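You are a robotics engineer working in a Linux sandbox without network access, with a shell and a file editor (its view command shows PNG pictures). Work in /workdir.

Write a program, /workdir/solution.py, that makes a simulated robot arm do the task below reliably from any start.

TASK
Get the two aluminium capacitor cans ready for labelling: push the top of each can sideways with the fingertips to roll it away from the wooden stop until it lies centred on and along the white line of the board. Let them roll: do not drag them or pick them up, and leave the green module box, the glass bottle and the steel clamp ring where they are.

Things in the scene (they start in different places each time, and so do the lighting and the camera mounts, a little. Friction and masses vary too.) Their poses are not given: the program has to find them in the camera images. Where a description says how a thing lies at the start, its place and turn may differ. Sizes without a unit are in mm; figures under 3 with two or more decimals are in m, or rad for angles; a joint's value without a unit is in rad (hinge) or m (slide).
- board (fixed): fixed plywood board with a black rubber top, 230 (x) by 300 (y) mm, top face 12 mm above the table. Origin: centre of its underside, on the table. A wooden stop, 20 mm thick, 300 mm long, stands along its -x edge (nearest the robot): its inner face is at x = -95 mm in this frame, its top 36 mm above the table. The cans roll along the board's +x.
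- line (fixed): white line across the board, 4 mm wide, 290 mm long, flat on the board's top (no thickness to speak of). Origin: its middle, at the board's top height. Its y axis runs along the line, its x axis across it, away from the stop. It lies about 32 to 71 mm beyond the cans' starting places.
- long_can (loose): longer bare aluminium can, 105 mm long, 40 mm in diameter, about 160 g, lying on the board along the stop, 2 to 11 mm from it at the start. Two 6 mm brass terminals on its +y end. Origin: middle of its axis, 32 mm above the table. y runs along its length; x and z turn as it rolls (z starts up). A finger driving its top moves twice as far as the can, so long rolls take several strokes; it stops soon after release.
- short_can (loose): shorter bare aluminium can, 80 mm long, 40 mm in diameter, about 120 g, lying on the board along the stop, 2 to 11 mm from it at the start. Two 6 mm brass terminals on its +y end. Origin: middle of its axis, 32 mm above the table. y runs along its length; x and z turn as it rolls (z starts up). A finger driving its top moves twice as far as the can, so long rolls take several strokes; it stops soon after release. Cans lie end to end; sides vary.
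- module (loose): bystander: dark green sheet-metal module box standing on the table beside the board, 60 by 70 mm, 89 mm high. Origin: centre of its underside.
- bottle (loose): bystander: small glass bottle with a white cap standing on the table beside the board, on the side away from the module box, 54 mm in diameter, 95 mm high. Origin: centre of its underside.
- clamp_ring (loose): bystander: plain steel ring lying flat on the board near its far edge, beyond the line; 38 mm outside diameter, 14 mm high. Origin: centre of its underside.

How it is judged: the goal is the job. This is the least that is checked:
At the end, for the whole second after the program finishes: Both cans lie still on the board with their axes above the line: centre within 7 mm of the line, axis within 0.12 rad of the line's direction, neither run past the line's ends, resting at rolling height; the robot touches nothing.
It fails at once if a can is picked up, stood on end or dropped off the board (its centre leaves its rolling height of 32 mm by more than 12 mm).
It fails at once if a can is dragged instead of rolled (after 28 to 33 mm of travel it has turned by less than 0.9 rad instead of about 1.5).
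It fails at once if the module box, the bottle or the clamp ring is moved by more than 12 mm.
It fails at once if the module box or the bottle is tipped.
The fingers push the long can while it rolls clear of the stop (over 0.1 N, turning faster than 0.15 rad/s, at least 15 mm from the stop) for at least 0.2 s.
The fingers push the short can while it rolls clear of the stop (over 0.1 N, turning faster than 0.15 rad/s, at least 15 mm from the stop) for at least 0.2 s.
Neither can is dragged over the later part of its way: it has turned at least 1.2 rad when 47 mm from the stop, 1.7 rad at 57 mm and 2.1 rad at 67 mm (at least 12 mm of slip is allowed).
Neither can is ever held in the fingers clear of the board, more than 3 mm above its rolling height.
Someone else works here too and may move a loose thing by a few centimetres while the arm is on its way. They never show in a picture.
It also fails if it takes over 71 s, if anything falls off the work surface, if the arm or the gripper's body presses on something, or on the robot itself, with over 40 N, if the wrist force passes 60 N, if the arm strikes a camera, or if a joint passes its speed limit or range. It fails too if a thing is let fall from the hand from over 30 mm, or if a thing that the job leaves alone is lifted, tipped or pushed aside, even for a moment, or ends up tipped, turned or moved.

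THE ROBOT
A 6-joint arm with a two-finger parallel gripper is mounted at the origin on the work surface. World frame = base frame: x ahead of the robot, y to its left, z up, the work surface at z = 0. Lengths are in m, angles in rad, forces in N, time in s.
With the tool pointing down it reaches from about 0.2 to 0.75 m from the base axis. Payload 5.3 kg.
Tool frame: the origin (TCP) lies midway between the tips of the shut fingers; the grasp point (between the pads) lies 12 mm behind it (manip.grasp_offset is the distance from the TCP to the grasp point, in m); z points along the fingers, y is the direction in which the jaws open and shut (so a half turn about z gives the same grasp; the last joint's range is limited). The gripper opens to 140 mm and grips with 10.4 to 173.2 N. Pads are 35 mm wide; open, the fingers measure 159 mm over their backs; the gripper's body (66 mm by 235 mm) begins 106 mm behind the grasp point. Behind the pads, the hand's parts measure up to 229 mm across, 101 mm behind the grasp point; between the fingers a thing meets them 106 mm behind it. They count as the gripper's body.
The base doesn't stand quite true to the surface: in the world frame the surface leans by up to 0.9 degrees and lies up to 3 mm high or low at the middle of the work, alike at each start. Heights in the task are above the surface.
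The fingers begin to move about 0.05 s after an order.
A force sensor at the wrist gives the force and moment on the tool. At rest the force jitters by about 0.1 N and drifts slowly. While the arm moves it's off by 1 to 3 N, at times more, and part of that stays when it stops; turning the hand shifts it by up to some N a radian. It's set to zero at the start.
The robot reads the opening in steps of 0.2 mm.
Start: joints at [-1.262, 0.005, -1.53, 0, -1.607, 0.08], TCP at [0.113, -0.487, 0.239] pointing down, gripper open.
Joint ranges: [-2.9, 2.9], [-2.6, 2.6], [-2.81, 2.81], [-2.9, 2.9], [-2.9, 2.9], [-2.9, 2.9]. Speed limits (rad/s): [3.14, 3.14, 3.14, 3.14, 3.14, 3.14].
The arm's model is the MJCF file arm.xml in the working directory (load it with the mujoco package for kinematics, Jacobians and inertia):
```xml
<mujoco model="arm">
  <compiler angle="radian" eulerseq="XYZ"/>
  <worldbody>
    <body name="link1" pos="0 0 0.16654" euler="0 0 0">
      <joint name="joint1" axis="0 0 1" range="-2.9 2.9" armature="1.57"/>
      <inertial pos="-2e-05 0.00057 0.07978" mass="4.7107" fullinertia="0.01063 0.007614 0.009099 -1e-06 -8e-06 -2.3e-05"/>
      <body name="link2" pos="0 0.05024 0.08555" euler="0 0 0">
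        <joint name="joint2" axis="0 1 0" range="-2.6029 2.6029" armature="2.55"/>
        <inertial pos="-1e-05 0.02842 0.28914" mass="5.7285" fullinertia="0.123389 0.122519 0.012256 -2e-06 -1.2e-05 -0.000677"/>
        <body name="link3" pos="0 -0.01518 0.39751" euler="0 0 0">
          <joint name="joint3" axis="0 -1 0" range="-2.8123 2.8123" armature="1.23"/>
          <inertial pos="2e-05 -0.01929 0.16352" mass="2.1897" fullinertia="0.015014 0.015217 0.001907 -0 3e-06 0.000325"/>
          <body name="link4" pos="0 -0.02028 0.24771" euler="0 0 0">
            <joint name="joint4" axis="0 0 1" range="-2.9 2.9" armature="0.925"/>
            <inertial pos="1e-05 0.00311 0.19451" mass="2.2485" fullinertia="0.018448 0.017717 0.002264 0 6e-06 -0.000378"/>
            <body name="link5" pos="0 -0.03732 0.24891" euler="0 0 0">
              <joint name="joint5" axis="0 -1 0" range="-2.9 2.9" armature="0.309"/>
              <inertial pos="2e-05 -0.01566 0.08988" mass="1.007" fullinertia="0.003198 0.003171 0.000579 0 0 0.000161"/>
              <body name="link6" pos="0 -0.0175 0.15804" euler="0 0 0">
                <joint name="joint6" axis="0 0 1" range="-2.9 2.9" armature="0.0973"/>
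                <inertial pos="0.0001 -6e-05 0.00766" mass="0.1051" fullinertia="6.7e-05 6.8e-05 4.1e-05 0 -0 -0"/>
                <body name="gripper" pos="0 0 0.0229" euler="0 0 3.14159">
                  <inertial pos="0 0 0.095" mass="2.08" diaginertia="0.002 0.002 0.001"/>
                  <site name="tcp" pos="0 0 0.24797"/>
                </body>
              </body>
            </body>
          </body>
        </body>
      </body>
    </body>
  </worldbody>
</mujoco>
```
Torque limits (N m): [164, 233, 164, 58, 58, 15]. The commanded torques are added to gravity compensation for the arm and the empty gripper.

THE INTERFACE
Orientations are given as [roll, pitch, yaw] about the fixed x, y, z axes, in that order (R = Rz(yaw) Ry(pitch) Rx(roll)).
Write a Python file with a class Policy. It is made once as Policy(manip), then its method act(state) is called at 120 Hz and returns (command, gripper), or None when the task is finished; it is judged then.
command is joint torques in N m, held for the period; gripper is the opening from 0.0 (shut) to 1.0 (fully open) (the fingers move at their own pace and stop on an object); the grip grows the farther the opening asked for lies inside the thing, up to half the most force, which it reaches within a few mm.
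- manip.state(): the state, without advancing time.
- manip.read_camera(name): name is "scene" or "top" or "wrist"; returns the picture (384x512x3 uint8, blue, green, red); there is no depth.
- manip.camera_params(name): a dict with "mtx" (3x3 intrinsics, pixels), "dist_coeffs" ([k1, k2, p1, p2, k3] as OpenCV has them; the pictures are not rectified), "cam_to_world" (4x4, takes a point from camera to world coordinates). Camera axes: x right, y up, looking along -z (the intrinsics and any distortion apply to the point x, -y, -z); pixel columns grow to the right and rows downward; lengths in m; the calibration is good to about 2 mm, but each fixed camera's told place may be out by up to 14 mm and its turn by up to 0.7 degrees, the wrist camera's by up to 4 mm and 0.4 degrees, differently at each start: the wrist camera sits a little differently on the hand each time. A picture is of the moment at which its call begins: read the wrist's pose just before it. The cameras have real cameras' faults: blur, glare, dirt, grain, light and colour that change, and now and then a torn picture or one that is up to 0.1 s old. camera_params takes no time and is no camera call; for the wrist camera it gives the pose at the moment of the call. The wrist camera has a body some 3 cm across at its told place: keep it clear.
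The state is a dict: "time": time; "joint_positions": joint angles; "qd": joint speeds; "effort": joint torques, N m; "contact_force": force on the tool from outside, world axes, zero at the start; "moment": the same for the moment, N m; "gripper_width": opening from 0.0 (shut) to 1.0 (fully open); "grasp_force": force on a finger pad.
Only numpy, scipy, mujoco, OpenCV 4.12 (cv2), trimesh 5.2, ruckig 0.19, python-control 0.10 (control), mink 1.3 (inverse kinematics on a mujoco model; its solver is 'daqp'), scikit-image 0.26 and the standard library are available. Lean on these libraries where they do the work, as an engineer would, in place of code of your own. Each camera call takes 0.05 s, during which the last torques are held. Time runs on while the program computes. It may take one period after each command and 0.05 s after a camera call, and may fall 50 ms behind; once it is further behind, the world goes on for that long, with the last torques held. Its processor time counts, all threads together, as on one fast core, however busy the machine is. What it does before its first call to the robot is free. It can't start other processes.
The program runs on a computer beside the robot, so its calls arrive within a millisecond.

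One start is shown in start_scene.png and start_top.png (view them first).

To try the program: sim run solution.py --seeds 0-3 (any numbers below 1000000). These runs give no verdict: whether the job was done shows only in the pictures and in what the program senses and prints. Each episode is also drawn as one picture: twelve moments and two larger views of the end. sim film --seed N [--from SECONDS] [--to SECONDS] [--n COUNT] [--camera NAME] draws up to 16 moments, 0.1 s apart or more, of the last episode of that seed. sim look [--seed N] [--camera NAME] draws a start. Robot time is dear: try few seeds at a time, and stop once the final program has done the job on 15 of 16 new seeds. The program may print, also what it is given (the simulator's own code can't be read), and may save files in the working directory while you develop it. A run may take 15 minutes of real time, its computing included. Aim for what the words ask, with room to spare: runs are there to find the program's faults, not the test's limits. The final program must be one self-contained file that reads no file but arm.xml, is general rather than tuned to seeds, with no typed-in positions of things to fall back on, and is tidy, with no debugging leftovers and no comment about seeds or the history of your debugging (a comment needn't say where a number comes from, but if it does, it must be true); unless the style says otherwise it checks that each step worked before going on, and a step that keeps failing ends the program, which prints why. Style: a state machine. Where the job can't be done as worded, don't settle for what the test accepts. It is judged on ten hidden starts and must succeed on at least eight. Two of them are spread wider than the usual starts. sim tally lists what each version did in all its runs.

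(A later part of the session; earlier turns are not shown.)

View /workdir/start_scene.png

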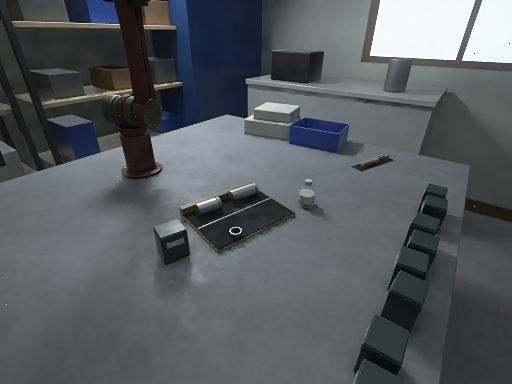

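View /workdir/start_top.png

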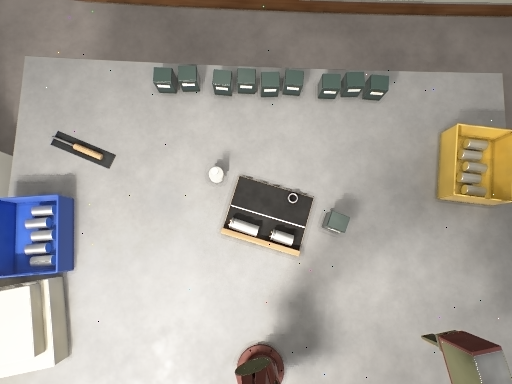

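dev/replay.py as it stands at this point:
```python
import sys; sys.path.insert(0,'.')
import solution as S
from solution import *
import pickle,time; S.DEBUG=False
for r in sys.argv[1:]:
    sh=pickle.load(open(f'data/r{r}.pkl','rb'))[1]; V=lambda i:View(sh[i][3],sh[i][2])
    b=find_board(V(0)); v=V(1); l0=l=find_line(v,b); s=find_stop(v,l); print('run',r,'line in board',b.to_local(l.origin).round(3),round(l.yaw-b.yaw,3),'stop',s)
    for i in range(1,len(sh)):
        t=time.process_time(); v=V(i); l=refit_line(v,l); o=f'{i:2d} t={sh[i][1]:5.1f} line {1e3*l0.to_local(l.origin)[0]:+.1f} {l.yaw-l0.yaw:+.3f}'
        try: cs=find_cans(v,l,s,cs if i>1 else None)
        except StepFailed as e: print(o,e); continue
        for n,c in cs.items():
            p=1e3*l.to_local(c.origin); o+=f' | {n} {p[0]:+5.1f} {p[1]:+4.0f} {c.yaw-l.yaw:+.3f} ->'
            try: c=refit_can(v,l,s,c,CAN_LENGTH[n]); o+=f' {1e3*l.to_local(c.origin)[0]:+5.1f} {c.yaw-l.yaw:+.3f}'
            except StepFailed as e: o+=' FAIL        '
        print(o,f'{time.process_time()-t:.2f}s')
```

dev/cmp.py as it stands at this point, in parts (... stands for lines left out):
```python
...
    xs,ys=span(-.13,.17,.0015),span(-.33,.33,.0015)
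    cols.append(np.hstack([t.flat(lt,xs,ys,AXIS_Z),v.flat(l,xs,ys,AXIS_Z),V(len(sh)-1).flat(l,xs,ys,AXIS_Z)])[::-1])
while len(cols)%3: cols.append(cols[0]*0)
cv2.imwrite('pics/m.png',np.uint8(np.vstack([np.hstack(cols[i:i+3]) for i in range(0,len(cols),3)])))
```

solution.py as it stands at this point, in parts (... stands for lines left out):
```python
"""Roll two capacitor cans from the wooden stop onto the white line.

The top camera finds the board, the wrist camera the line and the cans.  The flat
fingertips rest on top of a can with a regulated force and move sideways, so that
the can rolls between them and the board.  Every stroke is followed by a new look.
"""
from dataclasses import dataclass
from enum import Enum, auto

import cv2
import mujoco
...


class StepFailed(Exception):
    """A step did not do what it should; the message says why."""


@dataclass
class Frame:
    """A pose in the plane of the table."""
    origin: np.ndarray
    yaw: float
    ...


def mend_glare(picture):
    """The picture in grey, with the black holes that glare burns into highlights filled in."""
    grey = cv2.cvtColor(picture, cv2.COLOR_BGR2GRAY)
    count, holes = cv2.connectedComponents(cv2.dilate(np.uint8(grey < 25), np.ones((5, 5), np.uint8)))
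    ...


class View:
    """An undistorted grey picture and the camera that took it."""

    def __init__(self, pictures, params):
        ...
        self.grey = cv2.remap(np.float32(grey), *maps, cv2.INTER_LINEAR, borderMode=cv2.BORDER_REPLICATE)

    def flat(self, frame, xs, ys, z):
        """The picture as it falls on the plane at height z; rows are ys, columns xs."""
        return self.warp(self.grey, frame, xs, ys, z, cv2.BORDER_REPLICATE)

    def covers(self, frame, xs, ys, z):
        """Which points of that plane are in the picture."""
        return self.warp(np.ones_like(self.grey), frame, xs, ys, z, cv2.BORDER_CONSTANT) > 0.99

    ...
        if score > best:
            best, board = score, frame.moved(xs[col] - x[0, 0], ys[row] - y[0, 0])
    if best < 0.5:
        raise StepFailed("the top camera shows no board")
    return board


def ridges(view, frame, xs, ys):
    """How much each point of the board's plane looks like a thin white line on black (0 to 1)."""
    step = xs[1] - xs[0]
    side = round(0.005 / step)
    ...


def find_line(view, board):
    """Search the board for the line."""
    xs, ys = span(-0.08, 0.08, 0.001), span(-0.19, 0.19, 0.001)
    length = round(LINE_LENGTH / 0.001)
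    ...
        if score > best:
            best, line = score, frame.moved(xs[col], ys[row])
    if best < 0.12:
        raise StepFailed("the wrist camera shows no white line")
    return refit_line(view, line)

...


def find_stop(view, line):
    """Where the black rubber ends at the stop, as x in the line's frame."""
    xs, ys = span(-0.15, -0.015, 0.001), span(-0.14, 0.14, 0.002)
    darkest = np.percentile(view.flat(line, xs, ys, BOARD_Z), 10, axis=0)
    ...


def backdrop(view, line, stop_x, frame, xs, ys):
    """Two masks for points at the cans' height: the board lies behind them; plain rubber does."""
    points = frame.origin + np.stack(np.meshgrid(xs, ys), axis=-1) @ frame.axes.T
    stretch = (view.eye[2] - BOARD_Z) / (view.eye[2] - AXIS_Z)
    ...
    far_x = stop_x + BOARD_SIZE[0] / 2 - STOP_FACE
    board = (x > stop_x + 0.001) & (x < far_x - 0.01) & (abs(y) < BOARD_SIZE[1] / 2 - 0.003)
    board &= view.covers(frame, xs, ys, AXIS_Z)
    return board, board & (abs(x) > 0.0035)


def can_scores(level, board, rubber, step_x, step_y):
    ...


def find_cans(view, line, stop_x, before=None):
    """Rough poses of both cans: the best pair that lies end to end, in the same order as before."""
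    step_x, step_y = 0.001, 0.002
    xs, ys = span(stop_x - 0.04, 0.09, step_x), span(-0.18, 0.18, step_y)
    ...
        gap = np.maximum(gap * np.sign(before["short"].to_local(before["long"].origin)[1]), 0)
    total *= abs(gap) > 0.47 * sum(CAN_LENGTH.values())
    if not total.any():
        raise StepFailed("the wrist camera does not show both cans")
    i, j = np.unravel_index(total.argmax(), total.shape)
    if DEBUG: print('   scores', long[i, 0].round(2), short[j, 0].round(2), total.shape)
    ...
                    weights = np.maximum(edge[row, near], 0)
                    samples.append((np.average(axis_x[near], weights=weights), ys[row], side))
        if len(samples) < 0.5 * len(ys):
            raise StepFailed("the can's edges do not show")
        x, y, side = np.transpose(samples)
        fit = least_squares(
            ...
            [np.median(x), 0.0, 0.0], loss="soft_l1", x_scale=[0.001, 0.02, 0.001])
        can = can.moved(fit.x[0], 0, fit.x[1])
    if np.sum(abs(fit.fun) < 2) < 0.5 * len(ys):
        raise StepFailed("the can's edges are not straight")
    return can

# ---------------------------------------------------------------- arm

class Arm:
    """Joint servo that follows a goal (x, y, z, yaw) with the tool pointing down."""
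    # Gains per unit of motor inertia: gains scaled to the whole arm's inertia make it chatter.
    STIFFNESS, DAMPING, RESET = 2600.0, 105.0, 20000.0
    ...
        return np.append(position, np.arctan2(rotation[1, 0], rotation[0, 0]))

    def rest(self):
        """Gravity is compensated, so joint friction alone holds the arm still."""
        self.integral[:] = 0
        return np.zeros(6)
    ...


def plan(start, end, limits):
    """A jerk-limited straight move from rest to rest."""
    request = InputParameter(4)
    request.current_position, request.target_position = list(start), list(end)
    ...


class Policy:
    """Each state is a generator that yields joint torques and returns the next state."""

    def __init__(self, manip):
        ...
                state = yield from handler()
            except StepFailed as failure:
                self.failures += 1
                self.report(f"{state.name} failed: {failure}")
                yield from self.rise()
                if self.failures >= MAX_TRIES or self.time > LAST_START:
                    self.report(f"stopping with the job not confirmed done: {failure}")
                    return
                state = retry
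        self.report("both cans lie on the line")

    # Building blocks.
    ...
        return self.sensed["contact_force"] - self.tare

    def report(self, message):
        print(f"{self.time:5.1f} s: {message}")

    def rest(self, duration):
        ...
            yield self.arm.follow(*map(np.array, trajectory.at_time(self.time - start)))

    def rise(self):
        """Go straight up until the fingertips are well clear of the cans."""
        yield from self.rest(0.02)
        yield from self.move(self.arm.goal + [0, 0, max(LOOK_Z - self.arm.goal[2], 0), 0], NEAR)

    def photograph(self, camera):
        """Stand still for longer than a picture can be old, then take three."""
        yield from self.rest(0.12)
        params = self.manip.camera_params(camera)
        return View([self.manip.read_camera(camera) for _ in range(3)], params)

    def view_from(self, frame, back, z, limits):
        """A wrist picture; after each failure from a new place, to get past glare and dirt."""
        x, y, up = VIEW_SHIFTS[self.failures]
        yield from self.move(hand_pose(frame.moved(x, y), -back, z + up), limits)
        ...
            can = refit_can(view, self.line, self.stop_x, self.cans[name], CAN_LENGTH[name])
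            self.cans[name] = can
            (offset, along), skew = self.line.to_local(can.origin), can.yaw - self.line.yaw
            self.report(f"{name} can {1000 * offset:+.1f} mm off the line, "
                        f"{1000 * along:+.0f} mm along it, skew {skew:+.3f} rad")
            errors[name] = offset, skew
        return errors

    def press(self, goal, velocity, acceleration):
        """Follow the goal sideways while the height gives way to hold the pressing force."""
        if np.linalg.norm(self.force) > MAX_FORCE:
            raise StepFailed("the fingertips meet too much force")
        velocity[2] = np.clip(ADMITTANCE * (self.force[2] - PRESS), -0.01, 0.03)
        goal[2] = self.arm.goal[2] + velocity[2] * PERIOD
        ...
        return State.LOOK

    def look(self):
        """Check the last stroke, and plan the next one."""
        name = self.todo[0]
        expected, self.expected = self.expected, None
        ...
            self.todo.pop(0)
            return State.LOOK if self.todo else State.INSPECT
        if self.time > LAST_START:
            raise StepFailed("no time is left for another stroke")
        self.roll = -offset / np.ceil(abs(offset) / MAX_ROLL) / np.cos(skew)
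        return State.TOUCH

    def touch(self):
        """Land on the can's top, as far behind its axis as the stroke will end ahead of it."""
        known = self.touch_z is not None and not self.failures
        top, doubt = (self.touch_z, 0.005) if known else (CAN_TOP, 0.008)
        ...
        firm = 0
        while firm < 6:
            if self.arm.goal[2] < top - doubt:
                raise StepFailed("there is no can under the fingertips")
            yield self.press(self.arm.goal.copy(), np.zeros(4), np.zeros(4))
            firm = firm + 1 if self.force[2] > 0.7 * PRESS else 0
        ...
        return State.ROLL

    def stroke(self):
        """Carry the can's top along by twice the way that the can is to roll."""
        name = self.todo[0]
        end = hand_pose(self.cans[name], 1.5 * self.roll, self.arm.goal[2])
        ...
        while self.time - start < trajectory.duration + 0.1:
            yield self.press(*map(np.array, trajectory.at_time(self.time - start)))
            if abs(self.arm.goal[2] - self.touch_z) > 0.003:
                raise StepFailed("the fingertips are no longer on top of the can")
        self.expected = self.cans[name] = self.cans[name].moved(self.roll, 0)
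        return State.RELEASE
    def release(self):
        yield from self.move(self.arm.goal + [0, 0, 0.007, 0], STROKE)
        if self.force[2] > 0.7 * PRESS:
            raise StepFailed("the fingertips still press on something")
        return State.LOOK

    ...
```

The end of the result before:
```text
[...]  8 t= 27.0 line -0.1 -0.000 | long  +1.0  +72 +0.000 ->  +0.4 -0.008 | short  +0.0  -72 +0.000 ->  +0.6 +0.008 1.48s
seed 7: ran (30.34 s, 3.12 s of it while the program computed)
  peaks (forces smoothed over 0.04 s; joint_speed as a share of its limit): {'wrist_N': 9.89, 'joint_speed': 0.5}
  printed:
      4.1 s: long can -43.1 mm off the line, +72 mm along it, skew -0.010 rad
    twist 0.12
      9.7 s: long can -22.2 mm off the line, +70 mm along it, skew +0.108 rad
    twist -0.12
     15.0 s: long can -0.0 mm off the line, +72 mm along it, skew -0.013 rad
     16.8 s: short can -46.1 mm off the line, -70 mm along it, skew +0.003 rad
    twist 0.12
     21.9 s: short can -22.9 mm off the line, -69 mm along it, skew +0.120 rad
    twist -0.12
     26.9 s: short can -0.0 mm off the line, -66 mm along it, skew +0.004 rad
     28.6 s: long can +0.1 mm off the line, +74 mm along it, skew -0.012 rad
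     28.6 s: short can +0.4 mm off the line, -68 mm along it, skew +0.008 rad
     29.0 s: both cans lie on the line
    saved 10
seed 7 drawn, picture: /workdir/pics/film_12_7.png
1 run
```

```bash
cd /workdir; cat > solution.py <<'EOF'
"""Roll two capacitor cans from the wooden stop onto the white line.

The top camera finds the board, the wrist camera the line and the cans.  The two flat
fingertips rest on top of a can with a regulated force and move sideways, so that the
can rolls between them and the board; turning the hand on the way steers it parallel
to the line.  Every stroke is checked by a new look.

Lengths are in m, angles in rad, forces in N and times in s.
"""
from dataclasses import dataclass
from enum import Enum, auto

import cv2
import mujoco
import numpy as np
from ruckig import InputParameter, Ruckig, Synchronization, Trajectory
from scipy.ndimage import gaussian_filter1d, grey_opening, uniform_filter1d
from scipy.optimize import least_squares
from scipy.spatial.transform import Rotation

cv2.setNumThreads(1)

# The robot and the things.
PERIOD = 1 / 120
FULL_OPENING = 0.140
BOARD_SIZE = (0.230, 0.300)
BOARD_Z = 0.012
STOP_FACE = -0.095
LINE_LENGTH = 0.290
RADIUS = 0.020
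AXIS_Z = BOARD_Z + RADIUS
CAN_TOP = AXIS_Z + RADIUS
CAN_LENGTH = {"long": 0.105, "short": 0.080}

# Where the fingertips wait for a picture: how far behind the thing, and how high.
SURVEY_BACK, SURVEY_Z = 0.090, 0.200
LOOK_BACK, LOOK_Z = 0.040, 0.085
VIEW_SHIFTS = [(0, 0, 0), (-0.015, 0.03, 0.03), (-0.04, -0.03, 0.03), (0, -0.02, 0.06), (-0.05, 0.02, 0.06)]

# A stroke.
MAX_ROLL = 0.024         # the can's top travels this far along the 35 mm of the fingertips
MAX_TWIST = 0.12
SPREAD = 0.6             # gap between the fingers, as a share of the can's length
PRESS = 7.0
MAX_FORCE = 25.0
ADMITTANCE = 0.001       # m/s per N of force error

# When to stop.
ON_LINE = 0.002
PARALLEL = 0.03
MAX_TRIES = len(VIEW_SHIFTS)
LAST_START = 61.0        # a stroke begun later might not be over and checked in time

# Limits of speed, acceleration and jerk, each for x, y, z and yaw.
TRAVEL = ([0.4, 0.4, 0.3, 1.2], [1.0, 1.0, 1.0, 3.0], [6.0, 6.0, 6.0, 20.0])
NEAR = ([0.2, 0.2, 0.15, 0.8], [0.7, 0.7, 0.7, 3.0], [6.0, 6.0, 6.0, 20.0])
STROKE = ([0.045, 0.045, 0.045, 0.15], [0.15, 0.15, 0.15, 0.6], [1.5, 1.5, 1.5, 6.0])


class StepFailed(Exception):
    """A step did not do what it should; the message says why."""


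@dataclass
class Frame:
    """A pose in the plane of the table."""
    origin: np.ndarray
    yaw: float

    @property
    def axes(self):
        c, s = np.cos(self.yaw), np.sin(self.yaw)
        return np.array([[c, -s], [s, c]])

    def to_world(self, x, y):
        return self.origin + np.stack([x, y], axis=-1) @ self.axes.T

    def to_local(self, point):
        return (point - self.origin) @ self.axes

    def moved(self, x, y, yaw=0.0):
        return Frame(self.to_world(x, y), self.yaw + yaw)


# ---------------------------------------------------------------- vision

def span(low, high, step):
    return low + step * np.arange(round((high - low) / step) + 1)


def mend_glare(picture):
    """The picture in grey, with the black holes that glare burns into highlights filled in."""
    grey = cv2.cvtColor(picture, cv2.COLOR_BGR2GRAY)
    count, holes = cv2.connectedComponents(cv2.dilate(np.uint8(grey < 25), np.ones((5, 5))))
    grown = cv2.dilate(np.float32(holes), np.ones((3, 3)))
    rim = (grown > 0) & (holes == 0)
    owner = grown[rim].astype(int)
    burnt = np.bincount(owner, grey[rim] > 225, count) > 0.75 * np.bincount(owner, minlength=count)
    return np.where(burnt[holes], 255, grey)


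class View:
    """An undistorted grey picture and the camera that took it."""

    def __init__(self, pictures, params):
        mtx, pose = np.array(params["mtx"], float), np.array(params["cam_to_world"], float)
        self.eye = pose[:3, 3]
        self.projection = mtx @ np.diag([1.0, -1.0, -1.0]) @ pose[:3, :3].T
        # The median of several pictures drops a torn one.
        grey = np.float32(np.median([mend_glare(p) for p in pictures], axis=0))
        maps = cv2.initUndistortRectifyMap(mtx, np.array(params["dist_coeffs"], float), None,
                                           mtx, grey.shape[::-1], cv2.CV_32FC1)
        self.grey = cv2.remap(grey, *maps, cv2.INTER_LINEAR, borderMode=cv2.BORDER_REPLICATE)

    def flat(self, frame, xs, ys, z):
        """The picture as it falls on the plane at height z; rows are ys, columns xs."""
        return self.warp(self.grey, frame, xs, ys, z, cv2.BORDER_REPLICATE)

    def covers(self, frame, xs, ys, z):
        """Which points of that plane are in the picture."""
        return self.warp(np.ones_like(self.grey), frame, xs, ys, z, cv2.BORDER_CONSTANT) > 0.99

    def warp(self, image, frame, xs, ys, z, border):
        plane = np.zeros((3, 3))
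        plane[:2, :2] = frame.axes * [xs[1] - xs[0], ys[1] - ys[0]]
        plane[:, 2] = np.append(frame.to_world(xs[0], ys[0]), z) - self.eye
        return cv2.warpPerspective(image, self.projection @ plane, (len(xs), len(ys)),
                                   flags=cv2.INTER_LINEAR | cv2.WARP_INVERSE_MAP, borderMode=border)


def find_board(view):
    """Rough pose of the board: a dark rectangle with the stop and the cans on the robot's side."""
    step, margin = 0.004, 0.024
    half_x, half_y = BOARD_SIZE[0] / 2, BOARD_SIZE[1] / 2
    x, y = np.meshgrid(span(-half_x - margin, half_x + margin, step),
                       span(-half_y - margin, half_y + margin, step))
    template = np.ones(x.shape, np.float32)
    template[(x > STOP_FACE) & (x < half_x) & (abs(y) < half_y)] = 0.0
    template[(x > STOP_FACE) & (x < STOP_FACE + 2.4 * RADIUS) & (abs(y) < half_y - 0.02)] = 0.7
    middle_of_reach = np.array([0.5, 0.0])
    xs = ys = span(-0.52, 0.52, step)
    best, board = 0.0, None
    for yaw in span(-1.0, 1.0, 0.04):
        frame = Frame(middle_of_reach, yaw)
        scores = cv2.matchTemplate(np.sqrt(view.flat(frame, xs, ys, BOARD_Z)), template,
                                   cv2.TM_CCOEFF_NORMED)
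        _, score, _, (col, row) = cv2.minMaxLoc(scores)
        if score > best:
            best, board = score, frame.moved(xs[col] - x[0, 0], ys[row] - y[0, 0])
    if best < 0.5:
        raise StepFailed("the top camera shows no board")
    return board


def ridges(view, frame, xs, ys):
    """How much each point of the board's plane looks like a thin white line on black (0 to 1)."""
    step = xs[1] - xs[0]
    side = round(0.005 / step)
    wide = span(xs[0] - side * step, xs[-1] + side * step, step)
    grey = cv2.GaussianBlur(view.flat(frame, wide, ys, BOARD_Z), (0, 0), 0.0008 / step)
    middle, beside = grey[:, side:-side], np.maximum(grey[:, :-2 * side], grey[:, 2 * side:])
    return np.maximum(middle - beside, 0) / (middle + 10)


def find_line(view, board):
    """Search the board for the line."""
    step = 0.001
    xs, ys = span(-0.08, 0.08, step), span(-0.19, 0.19, step)
    best, line = 0.0, None
    for yaw in span(-0.12, 0.12, 0.01):
        frame = board.moved(0, 0, yaw)
        scores = uniform_filter1d(np.minimum(ridges(view, frame, xs, ys), 0.4),
                                  round(LINE_LENGTH / step), axis=0, mode="constant")
        _, score, _, (col, row) = cv2.minMaxLoc(scores)
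        if score > best:
            best, line = score, frame.moved(xs[col], ys[row])
    if best < 0.12:
        raise StepFailed("the wrist camera shows no white line")
    return refit_line(view, line)


def refit_line(view, line):
    """Fit the line to those pieces of it that show; the old pose holds if they are too few."""
    xs, ys = span(-0.006, 0.006, 0.0005), span(-0.14, 0.14, 0.002)
    ridge = ridges(view, line, xs, ys) * view.covers(line, xs, ys, BOARD_Z)
    rows = ridge.max(axis=1) > 0.25
    if rows.sum() < 12:
        return line
    weights = ridge[rows] ** 2
    x, y = weights @ xs / weights.sum(axis=1), ys[rows]
    shift, turn = least_squares(lambda p: np.append((p[0] - p[1] * y - x) / 0.0005, p[1] / 0.003),
                                [np.median(x), 0.0], loss="cauchy", x_scale=[0.001, 0.01]).x
    return line.moved(shift, 0, turn)


def find_stop(view, line):
    """Where the black rubber ends at the stop, as x in the line's frame."""
    xs, ys = span(-0.15, -0.015, 0.001), span(-0.14, 0.14, 0.002)
    darkest = np.percentile(view.flat(line, xs, ys, BOARD_Z), 10, axis=0)
    return xs[np.argmin(gaussian_filter1d(np.sqrt(darkest), 2.0, order=1))]


def backdrop(view, line, stop_x, frame, xs, ys):
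    """Two masks for points at the cans' height: the board lies behind them; plain rubber does."""
    stretch = (view.eye[2] - BOARD_Z) / (view.eye[2] - AXIS_Z)
    points = frame.to_world(*np.meshgrid(xs, ys))
    behind = line.to_local(view.eye[:2] + stretch * (points - view.eye[:2]))
    x, y = behind[..., 0], behind[..., 1]
    far_x = stop_x - STOP_FACE + BOARD_SIZE[0] / 2
    board = (x > stop_x + 0.001) & (x < far_x - 0.01) & (abs(y) < BOARD_SIZE[1] / 2 - 0.003)
    board &= view.covers(frame, xs, ys, AXIS_Z)
    return board, board & (abs(x) > 0.0035)


def can_likeness(level, board, rubber, step):
    """How much each point looks like the middle of a can's width: bright, between sharp edges."""
    half = round(RADIUS / step)
    smooth = uniform_filter1d(level, 3, axis=0)
    sharp = (gaussian_filter1d(smooth, 0.001 / step, axis=1, order=1)
             - gaussian_filter1d(smooth, 0.004 / step, axis=1, order=1))
    rising, hidden = np.tanh(sharp / 0.02), 0.3
    edges = (np.roll(np.where(rubber, rising, hidden), half, axis=1)
             + np.roll(np.where(rubber, -rising, hidden), -half, axis=1))
    without_line = grey_opening(np.minimum(level, 1), size=(1, round(0.007 / step)))
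    return uniform_filter1d((without_line - 0.2) * board, 2 * half + 1, axis=1) + 0.25 * edges


def find_cans(view, line, stop_x, before=None):
    """Rough poses of both cans: the best pair that lies end to end, in the same order as before."""
    step_x, step_y = 0.001, 0.002
    xs, ys = span(stop_x - 0.04, 0.09, step_x), span(-0.18, 0.18, step_y)
    _, rubber = backdrop(view, line, stop_x, line, xs, ys)
    if not rubber.any():
        raise StepFailed("the wrist camera does not show the board")
    black, white = np.percentile(view.flat(line, xs, ys, AXIS_Z)[rubber], [35, 92])

    # For each can and each y, the best fit over x and yaw: score, world x, world y, yaw.
    rows = np.arange(len(ys))
    best = {name: np.zeros((len(ys), 4)) for name in CAN_LENGTH}
    for yaw in span(-0.5, 0.5, 0.025):
        frame = line.moved(0, 0, yaw)
        level = (view.flat(frame, xs, ys, AXIS_Z) - black) / max(white - black, 10.0)
        likeness = can_likeness(level, *backdrop(view, line, stop_x, frame, xs, ys), step_x)
        places = frame.to_world(*np.meshgrid(xs, ys))
        clear_of_stop = line.to_local(places)[..., 0] > stop_x + RADIUS - 0.005
        for name, length in CAN_LENGTH.items():
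            scores = uniform_filter1d(likeness, 2 * round(length / 2 / step_y) + 1, axis=0) * clear_of_stop
            cols = scores.argmax(axis=1)
            fits = np.c_[scores[rows, cols], places[rows, cols], np.full(len(ys), frame.yaw)]
            best[name] = np.where(fits[:, :1] > best[name][:, :1], fits, best[name])

    long, short = (fits[fits[:, 0] > 0.2] for fits in best.values())
    gap = line.to_local(long[:, 1:3])[:, 1, None] - line.to_local(short[:, 1:3])[:, 1]
    gap = gap * np.sign(before["short"].to_local(before["long"].origin)[1]) if before else abs(gap)
    total = CAN_LENGTH["long"] * long[:, 0, None] + CAN_LENGTH["short"] * short[:, 0]
    total *= gap > 0.47 * sum(CAN_LENGTH.values())
    if not total.any():
        raise StepFailed("the wrist camera does not show both cans")
    i, j = np.unravel_index(total.argmax(), total.shape)
    return {"long": Frame(long[i, 1:3], long[i, 3]), "short": Frame(short[j, 1:3], short[j, 3])}


def edge_samples(view, line, stop_x, can, ys, window):
    """Rows of (x of the axis, y, side) from the can's long edges, where they show against rubber."""
    xs = span(-0.036, 0.036, 0.0005)
    grey = np.log(view.flat(can, xs, ys, AXIS_Z) + 20)
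    slope = gaussian_filter1d(gaussian_filter1d(grey, 1.0, axis=0), 1.5, axis=1, order=1)
    _, rubber = backdrop(view, line, stop_x, can, xs, ys)
    eye_x, height = can.to_local(view.eye[:2])[0], view.eye[2] - AXIS_Z
    samples = []
    for side in (-1, 1):
        # The axis lies one radius from the ray that grazes the can.
        axis_x = xs - side * RADIUS * np.hypot(1, (xs - eye_x) / height)
        edge = -side * slope * (abs(axis_x) < window)
        for row, col in enumerate(edge.argmax(axis=1)):
            if edge[row, col] > 0.012 and rubber[row, col] and rubber[row, col + 3 * side]:
                near = slice(col - 2, col + 3)
                samples.append((np.average(axis_x[near], weights=edge[row, near].clip(0)), ys[row], side))
    return np.reshape(samples, (-1, 3))


def refit_can(view, line, stop_x, can, length):
    """Fit a cylinder's offset, turn and apparent width to the long edges of a can."""
    ys = span(-length / 2 + 0.006, length / 2 - 0.012, 0.002)
    for window in (0.004, 0.0025):
        x, y, side = edge_samples(view, line, stop_x, can, ys, window).T
        if len(x) < 0.5 * len(ys):
            raise StepFailed("the can's edges do not show")
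        fit = least_squares(lambda p: np.append((p[0] - p[1] * y + p[2] * side - x) / 0.0005, p[2] / 0.001),
                            [np.median(x), 0.0, 0.0], loss="soft_l1", x_scale=[0.001, 0.02, 0.001])
        can = can.moved(fit.x[0], 0, fit.x[1])
    if np.sum(abs(fit.fun) < 2) < 0.5 * len(ys):
        raise StepFailed("the can's edges are not straight")
    return can


# ---------------------------------------------------------------- arm

class Arm:
    """Joint servo that follows a goal (x, y, z, yaw) with the tool pointing down."""
    STIFFNESS, DAMPING, RESET = 2600.0, 105.0, 20000.0       # per unit of motor inertia
    COULOMB = np.array([8.0, 16.0, 10.7, 4.0, 4.1, 0.75])    # joint friction, N m
    VISCOUS = np.array([4.0, 6.0, 3.5, 1.5, 1.5, 0.4])       # N m s

    def __init__(self):
        self.model = mujoco.MjModel.from_xml_path("arm.xml")
        self.model.opt.gravity[:] = 0
        self.data = mujoco.MjData(self.model)
        self.integral = np.zeros(6)
        self.q = self.qd = self.q_goal = self.goal = None

    def sense(self, state):
        self.q, self.qd = np.array(state["joint_positions"]), np.array(state["qd"])
        if self.goal is None:
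            self.q_goal, self.goal = self.q.copy(), self.pose()

    def kinematics(self, q):
        self.data.qpos[:] = q
        mujoco.mj_kinematics(self.model, self.data)
        mujoco.mj_comPos(self.model, self.data)
        tcp, jacobian = self.data.site("tcp"), np.zeros((6, 6))
        mujoco.mj_jacSite(self.model, self.data, jacobian[:3], jacobian[3:], tcp.id)
        return tcp.xpos.copy(), tcp.xmat.reshape(3, 3).copy(), jacobian

    def pose(self):
        position, rotation, _ = self.kinematics(self.q)
        return np.append(position, np.arctan2(rotation[1, 0], rotation[0, 0]))

    def rest(self):
        """Gravity is compensated, so joint friction alone holds the arm still."""
        self.integral[:] = 0
        return np.zeros(6)

    def follow(self, goal, velocity=(0, 0, 0, 0), acceleration=(0, 0, 0, 0)):
        self.goal = np.array(goal)
        wanted = Rotation.from_euler("xyz", [np.pi, 0, goal[3]]).as_matrix()
        for _ in range(2):
            position, rotation, jacobian = self.kinematics(self.q_goal)
            turn = Rotation.from_matrix(wanted @ rotation.T).as_rotvec()
            self.q_goal += np.linalg.solve(jacobian, np.append(self.goal[:3] - position, turn))
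        qd_goal, qdd_goal = (np.linalg.solve(jacobian, np.insert(rate, 3, [0, 0]))
                             for rate in (velocity, acceleration))

        error = self.q_goal - self.q
        self.integral = np.clip(self.integral + self.RESET * error * PERIOD, -4, 4)
        feedback = self.STIFFNESS * error + self.DAMPING * (qd_goal - self.qd) + self.integral
        friction = self.COULOMB * np.tanh((qd_goal + 10 * error) / 0.004) + self.VISCOUS * qd_goal
        self.data.qpos[:], self.data.qvel[:], self.data.qacc[:] = self.q_goal, qd_goal, qdd_goal
        mujoco.mj_inverse(self.model, self.data)
        return self.data.qfrc_inverse + friction + self.model.dof_armature * feedback


def plan(start, end, limits):
    """A jerk-limited straight move from rest to rest."""
    request, trajectory = InputParameter(4), Trajectory(4)
    request.current_position, request.target_position = list(start), list(end)
    request.max_velocity, request.max_acceleration, request.max_jerk = limits
    request.synchronization = Synchronization.Phase
    Ruckig(4).calculate(request, trajectory)
    return trajectory


def hand_pose(frame, x, z):
    return np.array([*frame.to_world(x, 0), z, frame.yaw])


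# ---------------------------------------------------------------- task

class State(Enum):
    FIND_BOARD = auto()
    SURVEY = auto()
    LOOK = auto()
    TOUCH = auto()
    ROLL = auto()
    RELEASE = auto()
    INSPECT = auto()
    DONE = auto()


class Policy:
    """Each state is a generator that yields joint torques and returns the next state."""

    def __init__(self, manip):
        self.manip = manip
        self.arm = Arm()
        self.sensed = None
        self.board = self.line = self.stop_x = None
        self.cans = {}
        self.todo = list(CAN_LENGTH)     # the first is the can being worked on
        self.opening = SPREAD * CAN_LENGTH[self.todo[0]]
        self.roll = self.twist = 0.0     # the can's planned travel and turn in this stroke
        self.expected = None             # where the last stroke should have left the can
        self.touch_z = None              # where the fingertips last met a can's top
        self.tare = np.zeros(3)
        self.failures = 0                # since the last step forward
        self.machine = self.run()

    def act(self, state):
        self.sensed = state
        self.arm.sense(state)
        torque = next(self.machine, None)
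        return None if torque is None else (torque, self.opening / FULL_OPENING)

    def run(self):
        # For each state: what it does, and where to start again if it fails.
        table = {State.FIND_BOARD: (self.locate_board, State.FIND_BOARD),
                 State.SURVEY: (self.survey, State.SURVEY),
                 State.LOOK: (self.look, State.LOOK),
                 State.TOUCH: (self.touch, State.LOOK),
                 State.ROLL: (self.stroke, State.LOOK),
                 State.RELEASE: (self.release, State.LOOK),
                 State.INSPECT: (self.inspect, State.LOOK)}
        state = State.FIND_BOARD
        while state is not State.DONE:
            handler, retry = table[state]
            try:
                state = yield from handler()
            except StepFailed as failure:
                self.failures += 1
                self.report(f"{state.name} failed: {failure}")
                yield from self.rise()
                if self.failures >= MAX_TRIES or self.time > LAST_START:
                    self.report(f"giving up: {failure}")
                    return
                state = retry
        self.report("both cans lie on the line")

    # Building blocks.

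    @property
    def time(self):
        return self.sensed["time"]

    @property
    def force(self):
        return self.sensed["contact_force"] - self.tare

    def report(self, message):
        print(f"{self.time:5.1f} s: {message}")

    def rest(self, duration):
        end = self.time + duration
        while self.time < end:
            yield self.arm.rest()

    def move(self, goal, limits):
        trajectory = plan(self.arm.goal, goal, limits)
        # The clock has run on if a picture was just worked on: start from the next reading.
        yield self.arm.follow(self.arm.goal)
        start = self.time
        while self.time - start < trajectory.duration + 0.05:
            yield self.arm.follow(*trajectory.at_time(self.time - start))

    def rise(self):
        """Go straight up until the fingertips are well clear of the cans."""
        yield from self.move(self.arm.goal + [0, 0, max(LOOK_Z - self.arm.goal[2], 0), 0], NEAR)

    def photograph(self, camera):
        """Stand still for longer than a picture can be old, then take three."""
        yield from self.rest(0.12)
        params = self.manip.camera_params(camera)
        return View([self.manip.read_camera(camera) for _ in range(3)], params)

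    def view_from(self, frame, back, z, limits):
        """A wrist picture; after each failure from a new place, to get past glare and dirt."""
        x, y, up = VIEW_SHIFTS[self.failures]
        yield from self.move(hand_pose(frame.moved(x, y), -back, z + up), limits)
        return (yield from self.photograph("wrist"))

    def measure(self, view, names):
        """Find the line and the named cans anew; return each can's (offset, along, skew) from the line."""
        self.line = refit_line(view, self.line)
        rough = find_cans(view, self.line, self.stop_x, self.cans)
        poses = {}
        for name in names:
            can = self.cans[name] = refit_can(view, self.line, self.stop_x, rough[name], CAN_LENGTH[name])
            offset, along, skew = poses[name] = *self.line.to_local(can.origin), can.yaw - self.line.yaw
            self.report(f"{name} can {1000 * offset:+.1f} mm off the line, "
                        f"{1000 * along:+.0f} mm along it, skew {skew:+.3f} rad")
        return poses

    def press(self, goal, velocity=(0, 0, 0, 0), acceleration=(0, 0, 0, 0)):
        """Follow the goal sideways while the height gives way to hold the pressing force."""
        if np.linalg.norm(self.force) > MAX_FORCE:
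            raise StepFailed("the fingertips meet too much force")
        goal, velocity = np.array(goal), np.array(velocity, float)
        velocity[2] = np.clip(ADMITTANCE * (self.force[2] - PRESS), -0.01, 0.03)
        goal[2] = self.arm.goal[2] + velocity[2] * PERIOD
        return self.arm.follow(goal, velocity, acceleration)

    # States.

    def locate_board(self):
        view = yield from self.photograph("top")
        self.board = find_board(view)
        self.failures = 0
        return State.SURVEY

    def survey(self):
        view = yield from self.view_from(self.board, SURVEY_BACK, SURVEY_Z, TRAVEL)
        self.line = find_line(view, self.board)
        self.stop_x = find_stop(view, self.line)
        self.cans = find_cans(view, self.line, self.stop_x)
        self.failures = 0
        return State.LOOK

    def look(self):
        """Check the last stroke, and plan the next one."""
        if not self.todo:
            return State.INSPECT
        name = self.todo[0]
        self.opening = SPREAD * CAN_LENGTH[name]
        over = Frame(self.cans[name].origin, self.line.yaw)
        view = yield from self.view_from(over, LOOK_BACK, LOOK_Z, NEAR)
        offset, _, skew = self.measure(view, [name])[name]

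        expected, self.expected = self.expected, None
        if expected is not None:
            miss, turn = expected.to_local(self.cans[name].origin)[0], self.cans[name].yaw - expected.yaw
            if abs(miss) > 0.005 or abs(turn) > 0.05:
                raise StepFailed(f"the {name} can ended {1000 * miss:+.0f} mm and {turn:+.2f} rad off the plan")
            if abs(self.roll) > 0.005:
                self.failures = 0

        if abs(offset) < ON_LINE and abs(skew) < PARALLEL:
            self.todo.pop(0)
            return State.LOOK
        if self.time > LAST_START:
            raise StepFailed("no time is left for another stroke")
        strokes = np.ceil(max(abs(offset) / MAX_ROLL, abs(skew) / MAX_TWIST))
        self.roll, self.twist = -offset / strokes, -skew / strokes
        return State.TOUCH

    def touch(self):
        """Land on the can's top, as far behind its axis as the stroke will end ahead of it."""
        known = self.touch_z is not None and not self.failures
        top, doubt = (self.touch_z, 0.005) if known else (CAN_TOP, 0.008)
        yield from self.move(hand_pose(self.cans[self.todo[0]], -self.roll / 2, top + doubt), NEAR)
        readings = []
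        for _ in range(12):
            yield self.arm.follow(self.arm.goal)
            readings.append(self.sensed["contact_force"])
        self.tare = np.mean(readings[4:], axis=0)
        firm, deadline = 0, self.time + 4.0
        while firm < 6:
            if self.arm.goal[2] < top - doubt or self.time > deadline:
                raise StepFailed("there is no can under the fingertips")
            yield self.press(self.arm.goal)
            firm = firm + 1 if self.force[2] > 0.7 * PRESS else 0
        self.touch_z = self.arm.pose()[2]
        return State.ROLL

    def stroke(self):
        """Carry the can's top along by twice the way that the can is to roll."""
        name = self.todo[0]
        rolled = self.cans[name].moved(0, 0, self.twist / 2).moved(self.roll, 0, self.twist / 2)
        end = hand_pose(rolled, self.roll / 2, self.arm.goal[2])
        trajectory, start = plan(self.arm.goal, end, STROKE), self.time
        while self.time - start < trajectory.duration + 0.1:
            yield self.press(*trajectory.at_time(self.time - start))
            if abs(self.arm.goal[2] - self.touch_z) > 0.003:
                raise StepFailed("the fingertips are no longer on top of the can")
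        self.expected = self.cans[name] = rolled
        return State.RELEASE

    def release(self):
        yield from self.move(self.arm.goal + [0, 0, 0.007, 0], STROKE)
        if self.force[2] > 0.7 * PRESS:
            raise StepFailed("the fingertips still press on something")
        return State.LOOK

    def inspect(self):
        """Withdraw, and check both cans in one picture; being coarser, it is allowed twice the error."""
        view = yield from self.view_from(self.board, SURVEY_BACK, SURVEY_Z, TRAVEL)
        poses = self.measure(view, CAN_LENGTH)
        self.todo = [name for name, (offset, along, skew) in poses.items()
                     if abs(offset) > 2 * ON_LINE or abs(skew) > 2 * PARALLEL
                     or abs(along) + CAN_LENGTH[name] / 2 > LINE_LENGTH / 2]
        if self.todo:
            raise StepFailed(f"the {self.todo[0]} can does not lie on the line")
        return State.DONE
EOF
python dev/replay.py 0 1 3 4 5 6 7 8 9 10 | cut -c1-150 > data/rep.txt; grep -c . data/rep.txt; grep -E "FAIL|does not" data/rep.txt; grep -A12 -E "run (0|3|7|10) " data/rep.txt | head -50
for s in $(seq 20 43); do sim look --seed $s --camera top; done | sed 's/picture: //' > data/looks.txt
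python - <<'EOF'
import sys; sys.path.insert(0,'.')
import pickle
src=open('solution.py').read().replace("    return board\n\n","    return board,best\n\n"); exec(src)
par=pickle.load(open('data/r3.pkl','rb'))[1][0][2]; out=[]
for f in open('data/looks.txt').read().split():
    v=View([cv2.imread(f)],par); b,s=find_board(v); print(b.origin.round(2),round(b.yaw,2),round(s,2),end=' ; ')
    out.append(v.flat(b,span(-.15,.15,.0015),span(-.27,.27,.0015),BOARD_Z))
cv2.imwrite('pics/m.png',np.uint8(np.vstack([np.hstack(out[i:i+8]) for i in (0,8,16)])))
EOF
```

View /workdir/pics/m.png

```text
102
run 0 line in board [-0.014 -0.003] -0.016 stop -0.09
 1 t=  2.1 line +0.0 +0.000 | long -60.9  -77 -0.025 -> -60.3 -0.025 | short -62.2  +74 -0.025 -> -61.7 -0.012 0.66s
 2 t=  3.5 line +0.3 -0.001 | long -60.9  -75 -0.025 -> -60.5 -0.026 | short -62.0  +78 +0.000 -> -61.8 -0.009 0.67s
 3 t=  8.7 line +0.2 +0.001 | long -40.9  -77 -0.025 -> -40.4 -0.029 | short -62.0  +80 +0.000 -> -62.3 -0.009 0.66s
 4 t= 13.1 line +0.2 +0.002 | long -19.8  -74 -0.025 -> -20.8 -0.033 | short -62.1  +78 -0.025 -> -62.2 -0.013 0.68s
run 1 line in board [-0.015 -0.016] -0.003 stop -0.077
 1 t=  2.5 line +0.0 +0.000 | long -46.0  +70 +0.000 -> -45.1 +0.003 | short -46.0  -70 +0.000 -> -45.7 +0.000 0.62s
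 2 t=  4.0 line +0.6 -0.000 | long -45.0  +68 +0.000 -> -45.0 +0.002 | short -46.0  -72 +0.000 -> -45.9 +0.003 0.64s
 3 t=  9.2 line +0.6 -0.001 | long -23.0  +70 +0.000 -> -22.8 -0.000 | short -46.9  -75 -0.025 -> -46.1 +0.002 0.64s
 4 t= 13.7 line +0.5 +0.000 | long  +5.0  +70 +0.000 ->  +5.0 -0.002 | short -47.0  -76 +0.000 -> -46.9 -0.035 0.65s
 5 t= 18.3 line +0.5 -0.001 | long  +3.0  +70 +0.000 ->  +3.5 -0.000 | short -47.0  -74 +0.000 -> -46.3 -0.035 0.69s
 6 t= 22.7 line +0.5 -0.001 | long  -0.0  +70 +0.000 ->  +0.3 +0.000 | short -47.0  -76 +0.000 -> -46.7 -0.011 0.70s
 7 t= 24.2 line +0.2 -0.000 | long  -0.0  +76 +0.000 ->  +0.2 -0.018 | short -46.0  -68 +0.000 -> -46.0 -0.000 0.67s
--
run 3 line in board [-0.026 -0.004] -0.008 stop -0.089
 1 t=  2.3 line +0.0 +0.000 | long -55.8  -71 -0.025 -> -54.9 -0.022 | short -55.8  +73 +0.025 -> -55.9 +0.013 0.71s
 2 t=  3.8 line +0.3 -0.000 | long -54.7  -69 -0.025 -> -54.9 -0.021 | short -55.9  +75 +0.025 -> -55.8 +0.012 0.71s
 3 t=  9.0 line +0.3 -0.000 | long -36.7  -69 -0.025 -> -36.9 -0.019 | short -55.9  +77 +0.025 -> -55.9 +0.012 0.56s
 4 t= 13.6 line +0.3 -0.000 | long -19.7  -68 -0.025 -> -18.9 -0.017 | short -56.0  +79 +0.025 -> -55.9 +0.013 0.50s
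 5 t= 18.2 line +0.4 -0.000 | long  -0.7  -68 -0.025 ->  -0.3 -0.017 | short -71.0  +78 +0.000 -> -71.6 +0.034 0.55s
 6 t= 20.2 line -0.1 -0.001 | long  -0.8  -72 -0.025 ->  -0.4 -0.020 | short -56.0  +70 +0.000 -> -55.7 +0.008 0.52s
 7 t= 24.8 line +0.0 +0.000 | long  -0.8  -70 -0.025 ->  -0.4 -0.020 | short -38.0  +72 +0.000 -> -37.7 +0.008 0.62s
 8 t= 29.2 line +0.1 +0.000 | long  -0.8  -72 -0.025 ->  -0.4 -0.022 | short -20.0  +70 +0.000 -> -19.4 +0.010 0.64s
 9 t= 33.6 line -0.0 -0.001 | long  -0.9  -76 -0.025 ->  -0.4 -0.021 | short  +0.0  +72 +0.000 ->  +0.1 +0.007 0.63s
run 4 line in board [-0.028  0.001] 0.008 stop -0.06899999999999999
 1 t=  2.3 line +0.0 +0.000 | long -36.7  -69 -0.025 -> -36.1 -0.015 | short -39.9  +75 +0.025 -> -38.3 +0.030 0.53s
 2 t=  3.9 line +0.3 +0.000 | long -36.7  -69 -0.025 -> -36.3 -0.019 | short -39.0  +78 +0.050 -> -38.3 +0.025 0.55s
--
run 7 line in board [ 0.003 -0.001] -0.006 stop -0.102
 1 t=  2.3 line -0.0 +0.000 | long -71.3  -68 +0.025 -> -70.6 +0.025 | short -67.8  +72 +0.025 -> -67.6 +0.017 0.51s
 2 t=  4.0 line +0.5 +0.000 | long -71.4  -66 +0.025 -> -71.1 +0.026 | short -67.9  +76 +0.025 -> -67.9 +0.019 0.47s
 3 t=  9.8 line +0.3 +0.000 | long -47.4  -63 +0.025 -> -47.7 +0.022 | short -67.9  +76 +0.025 -> -68.1 +0.020 0.46s
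 4 t= 14.7 line +0.1 +0.002 | long -24.3  -69 +0.025 -> -24.0 +0.016 | short -69.0  +79 +0.050 -> -68.1 +0.023 0.60s
 5 t= 19.5 line -0.4 +0.000 | long  -0.4  -62 +0.025 ->  +0.1 +0.022 | short -86.0  +78 +0.000 -> -86.2 +0.073 0.50s
 6 t= 21.3 line +0.9 -0.001 | long  +0.7  -66 +0.025 ->  -0.1 +0.023 | short -67.7  +68 +0.025 -> -67.7 +0.015 0.50s
 7 t= 26.2 line +0.5 -0.002 | long  +0.7  -68 +0.025 ->  +0.3 +0.024 | short -45.7  +69 +0.025 -> -45.5 +0.017 0.48s
 8 t= 30.9 line +0.4 -0.001 | long  -0.2  -70 +0.025 ->  +0.3 +0.021 | short -24.0  +70 +0.000 -> -23.2 +0.010 0.49s
 9 t= 35.9 line +0.1 +0.001 | long  -0.2  -72 +0.025 ->  +0.1 +0.018 | short  +0.0  +70 +0.000 ->  +0.2 +0.012 0.49s
10 t= 37.2 line -0.0 +0.001 | long  -0.3  -66 +0.025 ->  +0.1 +0.020 | short  +0.2  +72 +0.025 ->  +0.6 +0.019 0.47s
run 8 line in board [-0.023  0.002] 0.012 stop -0.072
 1 t=  2.3 line -0.0 +0.000 | long -43.2  +71 -0.025 -> -43.1 -0.012 | short -46.0  -72 +0.000 -> -45.0 +0.010 0.60s
--
run 10 line in board [-0.023  0.002] 0.012 stop -0.072
 1 t=  2.3 line -0.0 +0.000 | long -43.2  +71 -0.025 -> -43.1 -0.012 | short -46.0  -72 +0.000 -> -45.0 +0.010 0.44s
 2 t=  4.1 line +1.0 +0.000 | long -43.0  +72 +0.000 -> -43.1 -0.010 | short -45.0  -80 +0.000 -> -46.0 -0.002 0.43s
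 3 t=  9.7 line +1.0 +0.001 | long -23.1  +70 +0.100 -> -22.2 +0.108 | short -46.0  -81 -0.025 -> -46.4 -0.009 0.44s
 4 t= 15.0 line +0.8 +0.001 | long  -0.2  +72 -0.025 ->  -0.0 -0.013 | short -46.0  -81 -0.025 -> -46.2 -0.023 0.44s
 5 t= 16.8 line +0.2 +0.000 | long  +0.0  +78 +0.000 ->  +0.0 -0.012 | short -45.0  -70 +0.000 -> -46.1 +0.003 0.43s
 6 t= 21.9 line +0.2 +0.002 | long  +0.0  +78 +0.000 ->  -0.0 -0.013 | short -23.5  -69 +0.125 -> -22.9 +0.120 0.43s
 7 t= 26.9 line +0.2 +0.000 | long  +0.0  +78 +0.000 ->  -0.0 -0.014 | short  +0.0  -66 +0.000 ->  -0.0 +0.004 0.42s
[0.51 0.02] 0.04 0.76 ; [0.64 0.04] -0.24 0.79 ; [ 0.63 -0.12] 0.12 0.72 ; [0.64 0.11] -0.28 0.8 ; [0.51 0.04] 0.0 0.74 ; [ 0.61 -0.06] -0.04 0.81 ; [ 0.67 -0.03] 0.12 0.77 ; [ 0.71 -0.18] -0.12 0.78 ; [0.58 0.18] -0.32 0.8 ; [ 0.6  -0.14] -0.12 0.74 ; [ 0.54 -0.08] 0.12 0.71 ; [ 0.55 -0.21] -0.04 0.77 ; [0.57 0.13] -0.08 0.78 ; [ 0.53 -0.05] -0.16 0.69 ; [0.56 0.07] 0.12 0.76 ; [ 0.62 -0.07] 0.36 0.71 ; [0.5  0.01] -0.08 0.74 ; [ 0.56 -0.1 ] 0.2 0.78 ; [0.61 0.01] 0.08 0.73 ; [0.51 0.09] -0.12 0.71 ; [ 0.53 -0.02] -0.28 0.77 ; [0.69 0.19] 0.24 0.76 ; [ 0.56 -0.04] 0.12 0.78 ; [ 0.54 -0.15] 0.24 0.68 ;
```

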